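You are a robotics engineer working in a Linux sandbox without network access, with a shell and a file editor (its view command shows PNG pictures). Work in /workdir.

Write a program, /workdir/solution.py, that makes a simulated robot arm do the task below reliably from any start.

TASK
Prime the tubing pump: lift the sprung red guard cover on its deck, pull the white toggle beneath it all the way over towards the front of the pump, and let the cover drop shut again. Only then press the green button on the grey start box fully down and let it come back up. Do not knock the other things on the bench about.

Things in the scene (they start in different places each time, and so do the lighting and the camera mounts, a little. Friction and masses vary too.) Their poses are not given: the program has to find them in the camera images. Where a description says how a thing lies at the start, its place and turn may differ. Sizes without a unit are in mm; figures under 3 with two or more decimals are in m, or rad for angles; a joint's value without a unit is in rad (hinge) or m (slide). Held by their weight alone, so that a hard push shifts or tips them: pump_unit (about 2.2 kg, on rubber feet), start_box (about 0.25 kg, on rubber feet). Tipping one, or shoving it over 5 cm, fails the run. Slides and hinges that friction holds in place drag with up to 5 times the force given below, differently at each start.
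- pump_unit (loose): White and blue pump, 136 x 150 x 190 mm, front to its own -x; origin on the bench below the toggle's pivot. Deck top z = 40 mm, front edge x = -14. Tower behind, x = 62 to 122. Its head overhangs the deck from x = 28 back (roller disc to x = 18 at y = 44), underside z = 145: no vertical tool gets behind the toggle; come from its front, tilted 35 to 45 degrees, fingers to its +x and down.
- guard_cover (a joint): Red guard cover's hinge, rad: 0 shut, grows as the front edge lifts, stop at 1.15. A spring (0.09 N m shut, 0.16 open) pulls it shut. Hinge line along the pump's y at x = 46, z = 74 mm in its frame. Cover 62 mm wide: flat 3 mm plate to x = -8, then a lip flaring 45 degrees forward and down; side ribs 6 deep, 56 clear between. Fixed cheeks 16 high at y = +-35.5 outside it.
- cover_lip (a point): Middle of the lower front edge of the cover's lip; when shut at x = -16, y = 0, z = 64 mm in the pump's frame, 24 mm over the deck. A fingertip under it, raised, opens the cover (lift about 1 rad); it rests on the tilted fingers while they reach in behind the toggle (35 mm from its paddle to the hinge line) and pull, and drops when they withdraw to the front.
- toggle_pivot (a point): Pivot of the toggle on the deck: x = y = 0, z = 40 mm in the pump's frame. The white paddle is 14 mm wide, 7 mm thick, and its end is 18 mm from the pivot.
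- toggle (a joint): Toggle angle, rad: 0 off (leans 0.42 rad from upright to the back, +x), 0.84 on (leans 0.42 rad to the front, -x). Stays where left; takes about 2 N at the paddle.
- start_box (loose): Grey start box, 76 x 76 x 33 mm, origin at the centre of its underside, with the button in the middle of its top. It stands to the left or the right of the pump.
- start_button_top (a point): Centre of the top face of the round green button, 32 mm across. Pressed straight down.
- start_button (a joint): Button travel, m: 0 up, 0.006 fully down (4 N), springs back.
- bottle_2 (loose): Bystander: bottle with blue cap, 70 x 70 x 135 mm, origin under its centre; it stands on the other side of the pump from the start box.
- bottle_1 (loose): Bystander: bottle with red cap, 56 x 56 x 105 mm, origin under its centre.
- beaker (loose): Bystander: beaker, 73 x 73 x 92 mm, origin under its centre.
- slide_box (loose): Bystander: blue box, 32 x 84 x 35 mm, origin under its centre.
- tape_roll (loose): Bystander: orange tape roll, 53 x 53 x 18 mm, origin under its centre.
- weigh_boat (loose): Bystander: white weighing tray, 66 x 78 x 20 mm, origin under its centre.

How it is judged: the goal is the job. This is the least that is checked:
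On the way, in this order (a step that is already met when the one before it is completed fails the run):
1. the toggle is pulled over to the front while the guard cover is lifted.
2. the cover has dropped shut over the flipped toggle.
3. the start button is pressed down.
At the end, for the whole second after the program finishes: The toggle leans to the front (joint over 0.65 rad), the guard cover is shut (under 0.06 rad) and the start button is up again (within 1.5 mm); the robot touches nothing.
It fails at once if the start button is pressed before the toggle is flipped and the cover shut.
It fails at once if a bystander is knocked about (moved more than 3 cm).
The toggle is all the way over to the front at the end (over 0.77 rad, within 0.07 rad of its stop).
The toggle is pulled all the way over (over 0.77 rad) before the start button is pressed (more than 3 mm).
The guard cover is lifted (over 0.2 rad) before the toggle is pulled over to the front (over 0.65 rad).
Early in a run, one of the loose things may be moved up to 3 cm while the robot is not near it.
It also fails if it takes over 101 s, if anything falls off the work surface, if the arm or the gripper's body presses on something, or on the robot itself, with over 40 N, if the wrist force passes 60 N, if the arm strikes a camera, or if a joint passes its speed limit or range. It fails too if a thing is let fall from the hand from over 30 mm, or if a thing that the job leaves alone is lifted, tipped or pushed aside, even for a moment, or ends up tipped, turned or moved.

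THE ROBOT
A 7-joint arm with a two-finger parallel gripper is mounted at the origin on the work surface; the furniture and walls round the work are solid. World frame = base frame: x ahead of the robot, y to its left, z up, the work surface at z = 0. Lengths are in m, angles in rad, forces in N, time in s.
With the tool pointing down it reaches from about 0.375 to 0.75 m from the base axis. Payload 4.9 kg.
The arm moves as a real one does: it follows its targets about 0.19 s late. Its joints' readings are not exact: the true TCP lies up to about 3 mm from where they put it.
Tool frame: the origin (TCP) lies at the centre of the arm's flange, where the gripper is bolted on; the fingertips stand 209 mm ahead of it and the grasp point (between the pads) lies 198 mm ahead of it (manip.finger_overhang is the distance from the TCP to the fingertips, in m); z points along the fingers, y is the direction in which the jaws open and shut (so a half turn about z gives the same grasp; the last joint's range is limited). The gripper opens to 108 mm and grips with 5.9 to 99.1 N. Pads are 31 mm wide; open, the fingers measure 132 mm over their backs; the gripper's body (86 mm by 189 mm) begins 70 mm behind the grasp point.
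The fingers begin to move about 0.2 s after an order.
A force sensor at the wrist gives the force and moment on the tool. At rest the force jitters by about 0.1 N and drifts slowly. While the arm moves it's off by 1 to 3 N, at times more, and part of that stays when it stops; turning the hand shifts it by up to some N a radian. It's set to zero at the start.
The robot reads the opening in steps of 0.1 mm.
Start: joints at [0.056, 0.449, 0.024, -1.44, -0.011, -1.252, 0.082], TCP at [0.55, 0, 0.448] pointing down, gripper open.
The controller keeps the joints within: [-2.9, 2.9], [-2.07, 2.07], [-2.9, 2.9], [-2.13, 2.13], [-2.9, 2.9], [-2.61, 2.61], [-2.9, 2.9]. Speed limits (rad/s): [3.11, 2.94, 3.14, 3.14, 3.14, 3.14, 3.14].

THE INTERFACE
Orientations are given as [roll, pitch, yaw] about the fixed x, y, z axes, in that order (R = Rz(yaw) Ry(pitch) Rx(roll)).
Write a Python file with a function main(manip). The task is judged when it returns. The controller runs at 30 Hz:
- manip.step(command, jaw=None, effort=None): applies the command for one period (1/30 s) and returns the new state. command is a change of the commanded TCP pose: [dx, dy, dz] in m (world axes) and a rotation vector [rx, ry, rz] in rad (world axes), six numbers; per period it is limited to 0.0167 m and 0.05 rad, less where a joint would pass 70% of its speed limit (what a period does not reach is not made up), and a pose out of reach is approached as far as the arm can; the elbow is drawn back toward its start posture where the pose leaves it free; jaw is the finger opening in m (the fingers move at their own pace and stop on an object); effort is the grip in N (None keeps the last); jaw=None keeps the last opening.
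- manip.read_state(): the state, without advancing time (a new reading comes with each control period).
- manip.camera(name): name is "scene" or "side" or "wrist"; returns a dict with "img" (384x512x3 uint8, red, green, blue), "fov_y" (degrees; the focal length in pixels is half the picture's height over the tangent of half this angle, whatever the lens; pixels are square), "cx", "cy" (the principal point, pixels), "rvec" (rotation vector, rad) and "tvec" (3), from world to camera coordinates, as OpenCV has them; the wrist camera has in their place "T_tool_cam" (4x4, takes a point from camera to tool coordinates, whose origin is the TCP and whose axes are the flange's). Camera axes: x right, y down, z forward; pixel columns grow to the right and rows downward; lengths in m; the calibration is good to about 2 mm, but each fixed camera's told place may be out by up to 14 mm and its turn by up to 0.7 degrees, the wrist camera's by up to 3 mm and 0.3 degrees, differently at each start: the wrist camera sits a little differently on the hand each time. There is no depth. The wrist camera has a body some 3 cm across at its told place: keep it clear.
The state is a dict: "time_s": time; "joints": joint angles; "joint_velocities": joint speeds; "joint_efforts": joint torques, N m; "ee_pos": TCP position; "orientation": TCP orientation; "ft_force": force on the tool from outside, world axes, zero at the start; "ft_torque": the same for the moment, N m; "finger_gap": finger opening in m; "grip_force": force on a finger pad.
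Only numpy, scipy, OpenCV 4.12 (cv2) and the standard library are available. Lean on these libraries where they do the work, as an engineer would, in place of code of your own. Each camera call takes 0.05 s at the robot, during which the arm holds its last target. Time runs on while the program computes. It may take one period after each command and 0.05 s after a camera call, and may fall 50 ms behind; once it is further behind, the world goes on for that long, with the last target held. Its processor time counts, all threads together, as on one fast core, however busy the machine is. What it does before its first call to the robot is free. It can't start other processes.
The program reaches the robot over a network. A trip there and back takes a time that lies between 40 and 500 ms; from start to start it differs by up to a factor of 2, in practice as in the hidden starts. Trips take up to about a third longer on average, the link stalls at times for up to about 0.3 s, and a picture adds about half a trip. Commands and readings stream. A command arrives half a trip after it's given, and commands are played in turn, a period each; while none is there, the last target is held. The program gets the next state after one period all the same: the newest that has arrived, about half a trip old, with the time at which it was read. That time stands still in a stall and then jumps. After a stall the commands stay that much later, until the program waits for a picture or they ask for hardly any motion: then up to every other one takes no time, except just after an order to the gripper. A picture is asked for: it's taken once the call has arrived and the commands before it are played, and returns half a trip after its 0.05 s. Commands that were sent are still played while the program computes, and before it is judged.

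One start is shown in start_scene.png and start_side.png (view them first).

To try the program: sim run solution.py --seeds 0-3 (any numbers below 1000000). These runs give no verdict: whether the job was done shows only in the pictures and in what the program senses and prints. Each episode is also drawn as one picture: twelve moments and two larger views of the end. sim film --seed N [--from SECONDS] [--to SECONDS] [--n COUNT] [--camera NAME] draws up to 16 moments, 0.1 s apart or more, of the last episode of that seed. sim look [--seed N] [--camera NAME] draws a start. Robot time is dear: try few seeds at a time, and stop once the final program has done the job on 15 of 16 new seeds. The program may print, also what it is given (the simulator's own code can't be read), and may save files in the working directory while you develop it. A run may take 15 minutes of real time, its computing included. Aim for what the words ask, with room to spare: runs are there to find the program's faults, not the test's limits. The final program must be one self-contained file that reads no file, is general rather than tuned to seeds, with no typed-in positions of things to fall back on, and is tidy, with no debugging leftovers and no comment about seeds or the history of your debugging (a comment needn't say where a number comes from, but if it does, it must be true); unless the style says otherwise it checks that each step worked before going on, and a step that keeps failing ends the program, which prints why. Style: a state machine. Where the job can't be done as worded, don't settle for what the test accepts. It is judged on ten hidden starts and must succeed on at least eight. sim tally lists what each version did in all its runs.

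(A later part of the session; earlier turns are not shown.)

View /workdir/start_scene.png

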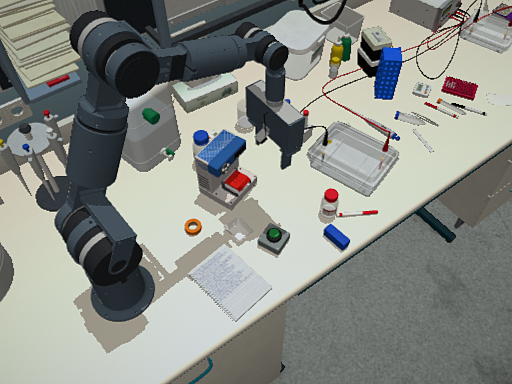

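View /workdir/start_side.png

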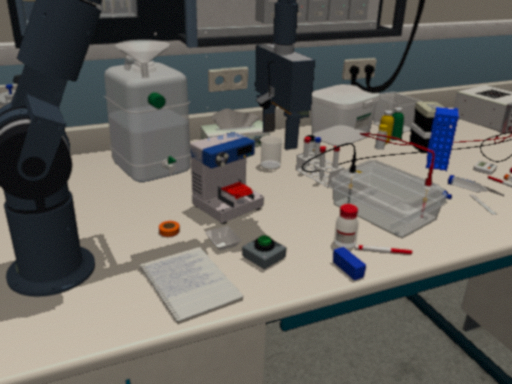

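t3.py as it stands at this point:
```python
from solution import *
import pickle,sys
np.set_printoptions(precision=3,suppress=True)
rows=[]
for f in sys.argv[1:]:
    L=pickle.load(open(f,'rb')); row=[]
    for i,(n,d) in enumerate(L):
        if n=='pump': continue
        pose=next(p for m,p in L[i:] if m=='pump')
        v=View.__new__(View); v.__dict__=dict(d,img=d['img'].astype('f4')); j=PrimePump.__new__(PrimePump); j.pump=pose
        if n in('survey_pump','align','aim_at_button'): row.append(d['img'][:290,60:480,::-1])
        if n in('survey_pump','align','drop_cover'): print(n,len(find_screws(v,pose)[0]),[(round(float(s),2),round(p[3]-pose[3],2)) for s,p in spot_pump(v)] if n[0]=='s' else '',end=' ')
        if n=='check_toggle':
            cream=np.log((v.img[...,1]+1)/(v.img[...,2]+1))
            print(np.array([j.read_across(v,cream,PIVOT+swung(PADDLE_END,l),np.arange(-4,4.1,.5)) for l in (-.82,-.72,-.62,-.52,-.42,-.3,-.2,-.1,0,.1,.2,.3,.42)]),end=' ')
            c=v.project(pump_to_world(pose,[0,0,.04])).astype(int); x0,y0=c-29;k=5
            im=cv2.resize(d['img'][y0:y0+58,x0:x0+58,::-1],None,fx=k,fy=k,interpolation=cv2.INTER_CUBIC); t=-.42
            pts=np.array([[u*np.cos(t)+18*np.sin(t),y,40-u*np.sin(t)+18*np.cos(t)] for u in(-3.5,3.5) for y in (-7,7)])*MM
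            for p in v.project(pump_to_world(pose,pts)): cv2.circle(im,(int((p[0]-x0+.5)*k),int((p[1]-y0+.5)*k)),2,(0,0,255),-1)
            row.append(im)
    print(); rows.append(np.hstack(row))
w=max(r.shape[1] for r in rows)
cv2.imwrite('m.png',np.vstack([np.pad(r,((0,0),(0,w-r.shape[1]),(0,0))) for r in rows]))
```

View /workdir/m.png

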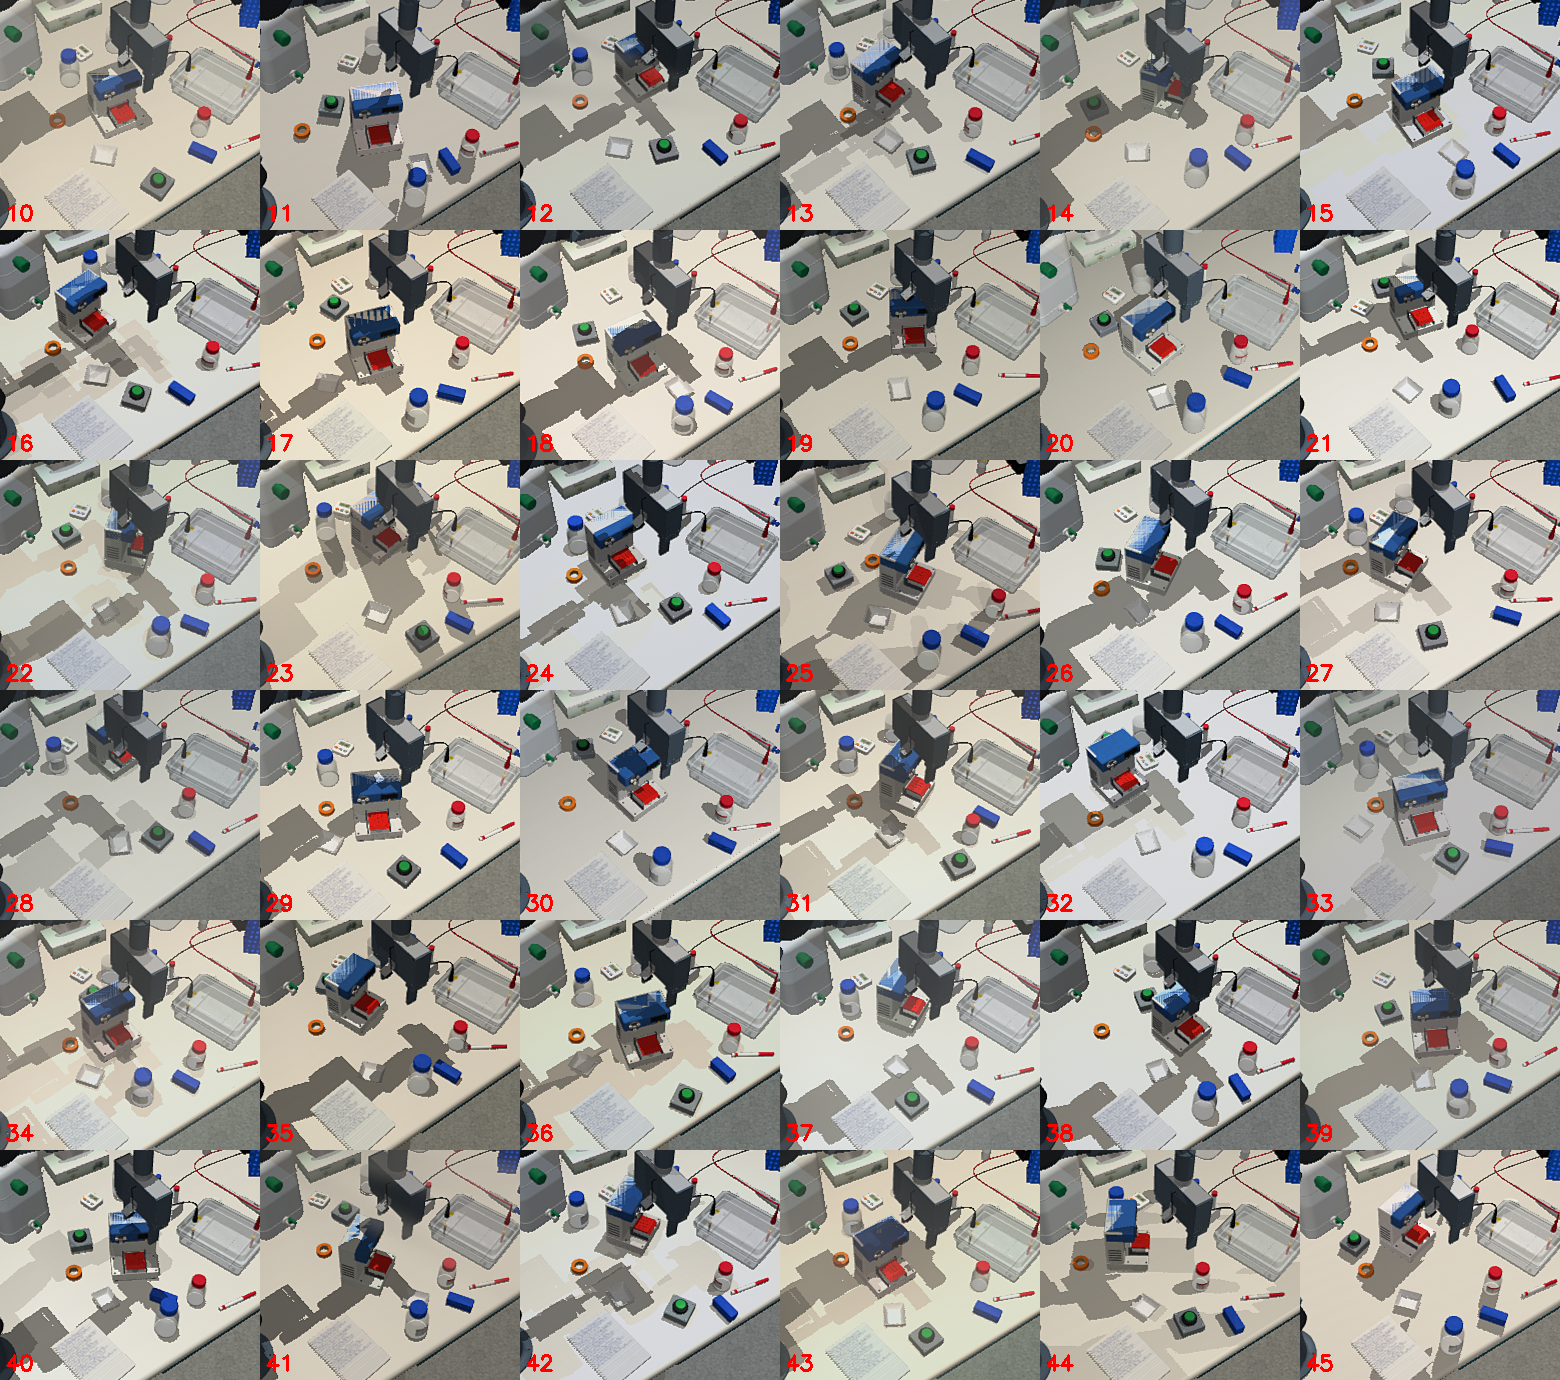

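```bash
cd /workdir; grep -c under_cover solution.py; sed -i "s/'drop_cover')/'check_cover')/" dbg_tail.py t3.py; cat >> dbg_tail.py <<'E'
    _views.append(('end',dict(img=m.camera('scene')['img']))); _views.append(('pump',None)); pickle.dump(_views,open(_fn[0],'wb'))
    print('peaks',{k:round(v,1) for k,v in _pk.items()}); _pk.clear()
_pk={}; _c=Arm.command
def _cmd(self,*a,**k):
    _c(self,*a,**k); _pk[_cur[0]]=max(_pk.get(_cur[0],0),float(np.linalg.norm(self.force())))
Arm.command=_cmd
E
cat > t4.py <<'E'
import pickle,sys,cv2,numpy as np
out=[]
for f in sys.argv[1:]:
    L=pickle.load(open(f,'rb')); a=L[0][1]['img']; b=L[-2][1]['img']
    a,b=[x[80:310,140:400,::-1] for x in(a,b)]; g=a.mean()/b.mean()
    out.append(cv2.putText(np.hstack([a,b,np.clip(abs(a-g*b)*4,0,255).astype('u1')]),f[-10:-4],(5,220),0,.6,(0,0,255),2))
if len(out)%2: out.append(out[0]*0)
cv2.imwrite('m2.png',np.vstack([np.hstack(out[i:i+2]) for i in range(0,len(out),2)]))
E
mkdir -p d/old; mv d/r_* d/old; cat solution.py dbg_tail.py > dbg.py; sim run dbg.py --seeds 32,35,44,37,18,41,31,14; python3 t3.py d/r_*.pkl; python3 t4.py d/r_*.pkl
```

View /workdir/m2.png

View /workdir/m.png

```text
0
seed 32: ran (83.22 s)
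  peaks (forces smoothed over 0.04 s; joint_speed as a share of its limit): {'wrist_N': 12.33, 'joint_speed': 0.38}
  printed:
    d/r_14339664914.pkl
    3.2 find_pump [0.4952 0.1609 0.     1.7802]  ([(np.float32(0.82893705), array([0.4742, 0.1305, 0.    , 1.7279]))], [])
    7.7 survey_pump [0.4884 0.1419 0.0035 1.6214]  [-0.19  0.44  0.21 -1.51  0.37 -1.31 -1.89]
    10.4 align [0.4894 0.1415 0.0017 1.6192] [-0.1391  0.458   0.8174] [-0.3   0.64  0.21 -1.77  0.6  -0.96 -2.15]
    15.4 lift_cover
       F [-3.3 -0.3 -2.1] e [ 0.5 -0. ]   F [-3.1  0.3 -2.7] e [ 0.1 -0.2]   F [-3.1 -0.1 -2.3] e [ 0.1 -0.2]19.7 reach_behind
       F [-2.1 -1.   2.2] e [0.3 0.2]   F [ 0.9 -0.6  2.2] e [ 0.3 -0.1]   F [-0.3 -0.   2.9] e [ 0.  -0.1]   F [ 0.5 -0.   1.5] e [ 0.4 -0.3]   F [5.5 1.1 1.4] e [ 0.6 -0.1]   F [7.9 1.9 3.5] e [1.5 0.3]   F [10.5  2.8  5.9] e [2.4 0.7]26.9 pull_toggle
    29.6 check_toggle
    check_toggle failed (try 1): the paddle is not at the front
    34.9 align [0.4894 0.1414 0.0017 1.6181] [-0.1368  0.4383  0.847 ] [-0.3   0.64  0.21 -1.77  0.6  -0.95 -2.15]
    39.4 lift_cover
       F [-3.   0.1 -2.2] e [ 0.5 -0.1]   F [-2.8 -0.1 -2.1] e [ 0.2 -0.2]   F [-2.9 -0.6 -2.2] e [ 0.  -0.3]43.7 reach_behind
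       F [-2.5 -0.6  1.9] e [0.2 0.1]   F [-2.3  0.5  2. ] e [ 0.2 -0.1]   F [-2.   0.2  1.7] e [ 0.2 -0.1]   F [-2.2 -0.   1.4] e [ 0.2 -0.3]   F [2.  2.1 3.8] e [0.6 0. ]   F [5.  2.8 6.3] e [1.5 0.4]   F [7.3 3.5 8. ] e [2.3 0.7]50.8 pull_toggle
    53.6 check_toggle
    check_toggle failed (try 2): the paddle is not at the front
    58.9 align [0.4894 0.1416 0.0016 1.6182] [-0.1494  0.4343  0.9191] [-0.3   0.64  0.21 -1.77  0.6  -0.95 -2.15]
    64.0 lift_cover
       F [-3.1 -0.1 -2.2] e [ 0.5 -0. ]   F [-3.2  0.1 -2.1] e [ 0.1 -0.2]   F [-3.  -0.5 -2.4] e [ 0.1 -0.2]68.3 reach_behind
       F [-2.5 -0.8  1.6] e [0.2 0.1]   F [-2.1  0.3  1.8] e [ 0.2 -0.1]   F [-2.  -0.   1.9] e [ 0.1 -0.1]   F [-2.1  0.3  1.6] e [ 0.2 -0.2]   F [2.5 2.  4.5] e [0.7 0.1]   F [5.2 2.7 6.7] e [1.5 0.4]   F [7.5 2.9 8. ] e [2.4 0.7]75.5 pull_toggle
    78.3 check_toggle
    check_toggle failed (try 3): the paddle is not at the front
    Giving up at check_toggle: the paddle is not at the front.
    peaks {'find_pump': 2.2, 'survey_pump': 2.3, 'align': 1.7, 'lift_cover': 8.7, 'reach_behind': 4.8, 'pull_toggle': 12.4, 'check_toggle': 12.5}
seed 35: stopped at 34.71 s: the arm or the gripper's body pressed on something with over 40 N (arm wrist1 on module_frame_c0) (34.71 s)
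  peaks (forces smoothed over 0.04 s; joint_speed as a share of its limit): {'wrist_N': 8.66, 'joint_speed': 0.38}
  printed:
    d/r_14339666309.pkl
    3.2 find_pump [0.5069 0.0767 0.     2.042 ]  ([(np.float32(0.75003546), array([0.525 , 0.0878, 0.    , 1.885 ]))], [])
    8.2 survey_pump [ 0.5289  0.1114 -0.0008  1.8892]  [-0.3   0.59  0.28 -1.27  0.24 -1.53 -2.13]
    11.0 align [0.5281 0.111  0.0014 1.8876] [ 1.639  -0.5885 -2.2101] [-0.32  0.79  0.28 -1.44  0.38 -1.21 -2.17]
    15.4 lift_cover
       F [-2.7  0.3 -2.3] e [ 0.1 -0.2]   F [-2.5  0.3 -3. ] e [ 0.1 -0.2]   F [-2.8  0.3 -2.3] e [ 0.1 -0.2]19.7 reach_behind
       F [1.9 0.7 3.5] e [0.7 0.5]   F [ 3.6 -1.4 -0.1] e [ 0.1 -0.5]   F [ 0.5 -0.2  2.4] e [-0.1 -0.1]   F [-0.   0.2  3.2] e [ 0.1 -0.2]   F [3.2 0.8 4.6] e [1.  0.3]   F [5.4 0.9 5.9] e [1.9 0.7]26.0 pull_toggle
    28.6 check_toggle
    30.6 drop_cover
    31.6 check_cover [0.5283 0.1112 0.0017 1.8873]  [-0.33  0.8   0.29 -1.44  0.39 -1.23 -2.17]
    34.6 find_button None 0.26 [0.4 0.3 0.5]
seed 44: ran (56.13 s)
  peaks (forces smoothed over 0.04 s; joint_speed as a share of its limit): {'wrist_N': 9.67, 'joint_speed': 0.31}
  printed:
    d/r_14339667733.pkl
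    3.1 find_pump [0.5216 0.132  0.     2.5656]  ([(np.float32(0.6526182), array([0.5465, 0.1581, 0.    , 2.6704]))], [array([ 0.506 , -0.1531,  0.055 ]), array([ 0.4847, -0.1756,  0.055 ])])
    9.5 survey_pump [0.5301 0.1483 0.0029 2.5247]  [-0.1   0.79  0.39 -0.91  0.05 -1.8  -2.34]
    13.2 align [0.5289 0.1505 0.0009 2.524 ] [0.5253 1.8154 2.3695] [-0.1   1.    0.36 -1.    0.12 -1.62 -2.38]
    17.8 lift_cover
       F [-2.5 -0.3 -1.6] e [ 0.2 -0.6]   F [-2.8 -0.3 -2.3] e [ 0.1 -0.3]   F [-2.6 -0.2 -1.9] e [ 0.1 -0.3]22.2 reach_behind
       F [ 1.2 -0.1  4.2] e [0.8 0.4]   F [4.2 0.4 3.1] e [ 0.9 -0. ]   F [4.5 1.4 1.3] e [ 0.1 -0.2]   F [2.2 2.2 3.7] e [0.1 0. ]   F [4.3 1.3 5.1] e [0.8 0.1]   F [6.8 0.9 6.7] e [1.7 0.5]28.6 pull_toggle
    31.5 check_toggle
    33.4 drop_cover
    34.7 check_cover [0.529  0.1506 0.0008 2.5244]  [-0.1   1.02  0.35 -0.98  0.13 -1.64 -2.38]
    40.4 find_button [ 0.4915 -0.1583  0.055 ] 0.26 [-0.  -0.  -0.2]
      size 30.82 42.7 aim_at_button [ 0.4908 -0.158   0.055 ] 0.14 [-0.   0.2  0.2]
     61.7:-0.2 54.3:2.0 53.5:2.6 52.8:2.9 52.1:3.1 51.4:3.4 50.7:3.7 50.0:4.3 49.6:9.251.5 press_button [ 0.4908 -0.158   0.055 ] 0.0491 [-2.5  1.1  9.2]
      size 30.88 54.0 release_button [ 0.4908 -0.158   0.055 ] 0.14 [ 0.1 -0.2  0.2]
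    Done: toggle at its front stop, cover shut, start button pressed and up again.
    peaks {'find_pump': 2.6, 'survey_pump': 3.0, 'align': 2.4, 'lift_cover': 8.2, 'reach_behind': 3.9, 'pull_toggle': 9.6, 'check_toggle': 9.8, 'drop_cover': 2.9, 'check_cover': 1.1, 'find_button': 2.4, 'aim_at_button': 2.0, 'press_button': 9.7, 'release_button': 10.4}
seed 37: stopped at 9.89 s: the arm or the gripper's body pressed on something with over 40 N (gripper body/arm wrist3 on lead_c_black_c4) (9.89 s)
  peaks (forces smoothed over 0.04 s; joint_speed as a share of its limit): {'wrist_N': 43.41, 'joint_speed': 0.31}
  printed:
    d/r_14339666686.pkl
    3.2 find_pump [0.6187 0.1159 0.     2.1468]  ([], [array([ 0.4201, -0.1686,  0.055 ]), array([ 0.41  , -0.1619,  0.055 ])])
    8.3 survey_pump [0.6265 0.1211 0.0005 2.1105]  [-0.2   0.89  0.46 -0.7   0.06 -1.8  -2.  ]
    9.8 align [0.6265 0.1211 0.0005 2.1105] [0. 0. 0.] [-0.25  1.03  0.46 -0.75  0.12 -1.7  -2.06]
seed 18: ran (59.07 s)
  peaks (forces smoothed over 0.04 s; joint_speed as a share of its limit): {'wrist_N': 13.23, 'joint_speed': 0.5}
  printed:
    d/r_14357487322.pkl
    3.1 find_pump [ 0.4775 -0.0208  0.      1.6755]  ([], [array([0.4232, 0.2293, 0.055 ])])
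    7.4 survey_pump [ 0.4768 -0.0418  0.0037  1.4947]  [-0.5   0.47  0.17 -1.47  0.33 -1.42 -2.1 ]
    11.7 align [ 0.4762 -0.0403  0.0017  1.495 ] [ 1.7376 -0.4216  1.8831] [-0.64  0.68  0.2  -1.68  0.49 -1.1  -2.26]
    16.6 lift_cover
       F [-2.6  0.  -2.3] e [ 0.4 -0.1]   F [-2.7  0.2 -2.2] e [ 0.2 -0.2]   F [-2.7 -0.  -2.3] e [ 0.2 -0.2]20.9 reach_behind
       F [-1.4  0.6  2.6] e [0.4 0.6]   F [ 3.6 -0.3  2.9] e [ 0.5 -0. ]   F [ 2.2 -0.7  2.9] e [ 0.1 -0.3]   F [ 1.6 -0.3  4.4] e [0.3 0.1]   F [4.4 0.8 6. ] e [0.8 0. ]   F [6.5 1.4 8.1] e [1.6 0.4]   F [9.1 1.8 9.3] e [2.5 0.8]28.0 pull_toggle
    30.9 check_toggle
    32.9 drop_cover
    34.6 check_cover [ 0.4761 -0.0402  0.0015  1.495 ]  [-0.66  0.69  0.22 -1.68  0.5  -1.1  -2.27]
    39.9 find_button [0.4123 0.2313 0.055 ] 0.26 [ 0.2  0.  -0.1]
      size 31.91 43.3 aim_at_button [0.4117 0.2314 0.055 ] 0.14 [-0.   0.1  0. ]
     61.1:0.1 54.1:1.6 53.5:1.9 52.8:2.4 52.1:2.9 51.4:3.0 50.7:3.2 50.0:3.3 49.6:8.554.5 press_button [0.4117 0.2314 0.055 ] 0.0491 [-2.7 -1.6  8.5]
      size 31.86 57.0 release_button [0.4117 0.2314 0.055 ] 0.14 [-0.3 -0.3  0.1]
    Done: toggle at its front stop, cover shut, start button pressed and up again.
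    peaks {'find_pump': 1.7, 'survey_pump': 2.0, 'align': 1.9, 'lift_cover': 8.5, 'reach_behind': 4.3, 'pull_toggle': 13.1, 'check_toggle': 13.3, 'drop_cover': 3.5, 'check_cover': 0.7, 'find_button': 2.4, 'aim_at_button': 2.2, 'press_button': 9.2, 'release_button': 9.8}
seed 41: ran (52.81 s)
  peaks (forces smoothed over 0.04 s; joint_speed as a share of its limit): {'wrist_N': 14.5, 'joint_speed': 0.41}
  printed:
    d/r_14403727132.pkl
    3.1 find_pump [ 0.5109 -0.0019  0.      2.1468]  ([(np.float32(0.5854456), array([0.5154, 0.0017, 0.    , 2.1468]))], [])
    8.4 survey_pump [ 0.5156 -0.0009  0.0041  2.1379]  [-0.39  0.68  0.31 -1.12  0.15 -1.66 -2.28]
    11.2 align [ 0.515  -0.0011  0.0009  2.138 ] [-1.4065 -0.0347  2.5073] [-0.42  0.9   0.31 -1.22  0.2  -1.48 -2.37]
    15.7 lift_cover
       F [-2.2 -0.1 -2.3] e [ 0.1 -0.3]   F [-2.6 -0.  -2.2] e [ 0.1 -0.2]   F [-2.8 -0.3 -2.2] e [ 0.1 -0.2]20.0 reach_behind
       F [-0.3  0.2  2.7] e [0.4 0. ]   F [-1.   0.9  2.6] e [ 0.1 -0.1]   F [-0.8 -0.4  2.8] e [ 0.2 -0.1]   F [ 0.3 -0.1  3.7] e [ 0.3 -0.1]   F [ 4.2 -0.   5.6] e [1.2 0.4]25.4 pull_toggle
    28.0 check_toggle
    29.9 drop_cover
    31.0 check_cover [ 0.515  -0.0011  0.001   2.1382]  [-0.42  0.91  0.31 -1.2   0.21 -1.5  -2.38]
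    36.1 find_button [0.5631 0.3023 0.055 ] 0.26 [ 0. -0. -0.]
      size 31.22 39.1 aim_at_button [0.5625 0.3035 0.055 ] 0.14 [ 0.1  0.1 -0.2]
     61.7:-0.0 54.3:1.6 53.5:1.9 52.8:2.4 52.1:2.7 51.4:2.8 50.7:3.1 50.0:3.4 49.7:7.6 49.5:13.548.7 press_button [0.5625 0.3035 0.055 ] 0.0484 [-4.3 -0.  13.5]
      size 31.22 51.0 release_button [0.5625 0.3035 0.055 ] 0.14 [-0.2  0.4 -0.5]
    Done: toggle at its front stop, cover shut, start button pressed and up again.
    peaks {'find_pump': 2.0, 'survey_pump': 2.4, 'align': 1.9, 'lift_cover': 8.1, 'reach_behind': 3.8, 'pull_toggle': 7.1, 'check_toggle': 7.2, 'drop_cover': 2.6, 'check_cover': 0.7, 'find_button': 2.0, 'aim_at_button': 3.2, 'press_button': 14.2, 'release_button': 14.2}
seed 31: ran (83.7 s)
  peaks (forces smoothed over 0.04 s; joint_speed as a share of its limit): {'wrist_N': 10.4, 'joint_speed': 0.37}
  printed:
    d/r_14434449237.pkl
    3.1 find_pump [0.5839 0.0196 0.     2.0944]  ([(np.float32(0.63855815), array([0.6016, 0.0457, 0.    , 2.2515]))], [array([ 0.5439, -0.2315,  0.055 ])])
    8.7 survey_pump [0.6106 0.0415 0.0024 2.0143]  [-0.35  0.81  0.39 -0.86  0.1  -1.76 -2.13]
    11.9 align [0.6086 0.0391 0.0015 2.0124] [-1.4376 -2.2558  0.1236] [-0.37  1.02  0.4  -0.96  0.18 -1.54 -2.15]
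    16.5 lift_cover
       F [-2.1 -0.5 -2.1] e [ 0.1 -0.3]   F [-3.  -0.2 -2.2] e [ 0.1 -0.2]   F [-2.5 -0.2 -2.2] e [ 0.1 -0.2]20.8 reach_behind
       F [ 0.6 -0.4  3.2] e [0.6 0.2]   F [ 4.8  0.1 -0.2] e [ 0.3 -0.2]   F [ 2.9  1.4 -0.3] e [-0.1 -0.1]   F [-0.1  1.3  2.7] e [ 0.1 -0. ]   F [ 2.4 -0.1  4. ] e [0.6 0.1]   F [ 5.5 -0.6  5.8] e [1.5 0.5]   F [ 7.8 -0.9  7. ] e [2.3 1. ]27.9 pull_toggle
    30.8 check_toggle
    check_toggle failed (try 1): the paddle is not at the front
    36.5 align [0.6086 0.0388 0.0018 2.0118] [-1.4325 -2.2618  0.1248] [-0.38  1.01  0.4  -0.97  0.18 -1.53 -2.15]
    41.0 lift_cover
       F [-2.6  0.1 -2.1] e [ 0.1 -0.2]   F [-2.2 -0.  -2. ] e [ 0.2 -0.2]   F [-1.9  0.1 -2.2] e [ 0.2 -0.2]45.4 reach_behind
       F [-1.7  0.7  2. ] e [0.2 0. ]   F [-1.4  0.4  2. ] e [ 0.2 -0. ]   F [-1.9 -0.1  1.8] e [ 0.2 -0.1]   F [-1.4 -0.1  1.8] e [ 0.2 -0.1]   F [ 1.8 -0.1  3.7] e [0.8 0.2]   F [ 5.7 -0.5  6. ] e [1.6 0.6]51.6 pull_toggle
    54.5 check_toggle
    check_toggle failed (try 2): the paddle is not at the front
    60.2 align [0.6086 0.0389 0.0017 2.0115] [-1.4324 -2.2418  0.1581] [-0.38  1.01  0.4  -0.97  0.18 -1.53 -2.15]
    64.7 lift_cover
       F [-3.  -0.1 -1.8] e [ 0.1 -0.3]   F [-2.8  0.  -2.1] e [ 0.2 -0.2]   F [-3.3  0.  -2.1] e [ 0.2 -0.2]69.0 reach_behind
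       F [-2.6  0.1  2.2] e [0.2 0.1]   F [-2.4 -0.3  2.3] e [ 0.2 -0. ]   F [-2.1  0.2  2.2] e [ 0.2 -0.1]   F [-2.1  0.1  1.8] e [ 0.2 -0.1]   F [ 1.4 -0.2  3.8] e [0.8 0.2]   F [ 5.5 -0.5  5.9] e [1.5 0.6]75.4 pull_toggle
    78.3 check_toggle
    check_toggle failed (try 3): the paddle is not at the front
    Giving up at check_toggle: the paddle is not at the front.
    peaks {'find_pump': 2.6, 'survey_pump': 2.5, 'align': 2.0, 'lift_cover': 8.0, 'reach_behind': 4.1, 'pull_toggle': 10.5, 'check_toggle': 10.7}
seed 14: stopped at 10.37 s: the arm or the gripper's body pressed on something with over 40 N (gripper body/arm wrist3 on lead_c_black_c4) (10.37 s)
  peaks (forces smoothed over 0.04 s; joint_speed as a share of its limit): {'wrist_N': 44.18, 'joint_speed': 0.33}
  printed:
    d/r_14453802351.pkl
    3.1 find_pump [0.6341 0.0588 0.     2.1991]  ([], [array([0.3894, 0.2427, 0.055 ])])
    8.6 survey_pump [0.653  0.0725 0.0022 2.1173]  [-0.24  1.01  0.56 -0.44 -0.07 -1.99 -2.08]
    10.2 align [0.653  0.0725 0.0022 2.1173] [0. 0. 0.] [-0.28  1.18  0.58 -0.47 -0.01 -1.88 -2.08]
seed 14 drawn, picture: /workdir/pics/film_16_14.png
seed 18 drawn, picture: /workdir/pics/film_16_18.png
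seed 31 drawn, picture: /workdir/pics/film_16_31.png
seed 32 drawn, picture: /workdir/pics/film_16_32.png
seed 35 drawn, picture: /workdir/pics/film_16_35.png
seed 37 drawn, picture: /workdir/pics/film_16_37.png
seed 41 drawn, picture: /workdir/pics/film_16_41.png
seed 44 drawn, picture: /workdir/pics/film_16_44.png
8 run
survey_pump 4 [(0.95, np.float64(0.0))] align 4  [-0.019 -0.025 -0.021 -0.033 -0.015 -0.021 -0.03  -0.02  -0.019 -0.025
 -0.029 -0.026 -0.025] align 4  [-0.023 -0.025 -0.025 -0.031 -0.015 -0.024 -0.035 -0.023 -0.023 -0.03
 -0.028 -0.022 -0.023] align 4  [-0.022 -0.028 -0.025 -0.032 -0.015 -0.023 -0.033 -0.021 -0.024 -0.02
 -0.023 -0.029 -0.023] 
survey_pump 3 [(0.94, np.float64(0.05))] align 4  [ 0.002 -0.002 -0.005  0.011  0.015  0.012  0.01  -0.009 -0.008 -0.007
 -0.008  0.017  0.03 ] check_cover 4  
survey_pump 4 [(0.94, np.float64(0.04))] 
survey_pump 4 [(0.95, np.float64(0.04))] align 4  [0.024 0.018 0.02  0.048 0.05  0.048 0.04  0.027 0.022 0.026 0.024 0.047
 0.058] check_cover 4  
survey_pump 3 [(0.93, np.float64(0.02))] align 4  [ 0.004 -0.007 -0.003  0.073  0.067  0.059  0.055 -0.006 -0.01  -0.01
  0.003  0.036  0.069] check_cover 4  
survey_pump 3 [(0.92, np.float64(0.01))] align 4  [-0.027 -0.033 -0.02   0.035  0.03   0.039  0.022 -0.042 -0.035 -0.043
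 -0.033  0.006  0.028] check_cover 4  
survey_pump 4 [(0.96, np.float64(0.03))] align 4  [0.009 0.012 0.024 0.017 0.02  0.019 0.013 0.014 0.016 0.019 0.016 0.045
 0.052] align 4  [0.019 0.019 0.018 0.016 0.018 0.021 0.013 0.013 0.016 0.019 0.021 0.042
 0.043] align 4  [0.013 0.015 0.011 0.023 0.02  0.02  0.013 0.017 0.019 0.019 0.021 0.045
 0.042] 
survey_pump 4 [(0.93, np.float64(0.03))] 
Traceback (most recent call last):
  File "/workdir/t4.py", line 4, in <module>
    L=pickle.load(open(f,'rb')); a=L[0][1]['img']; b=L[-2][1]['img']
                                                     ~~~~~~~~^^^^^^^
IndexError: only integers, slices (`:`), ellipsis (`...`), numpy.newaxis (`None`) and integer or boolean arrays are valid indices
```

```text
The path /workdir/m2.png does not exist. Please provide a valid path.
```

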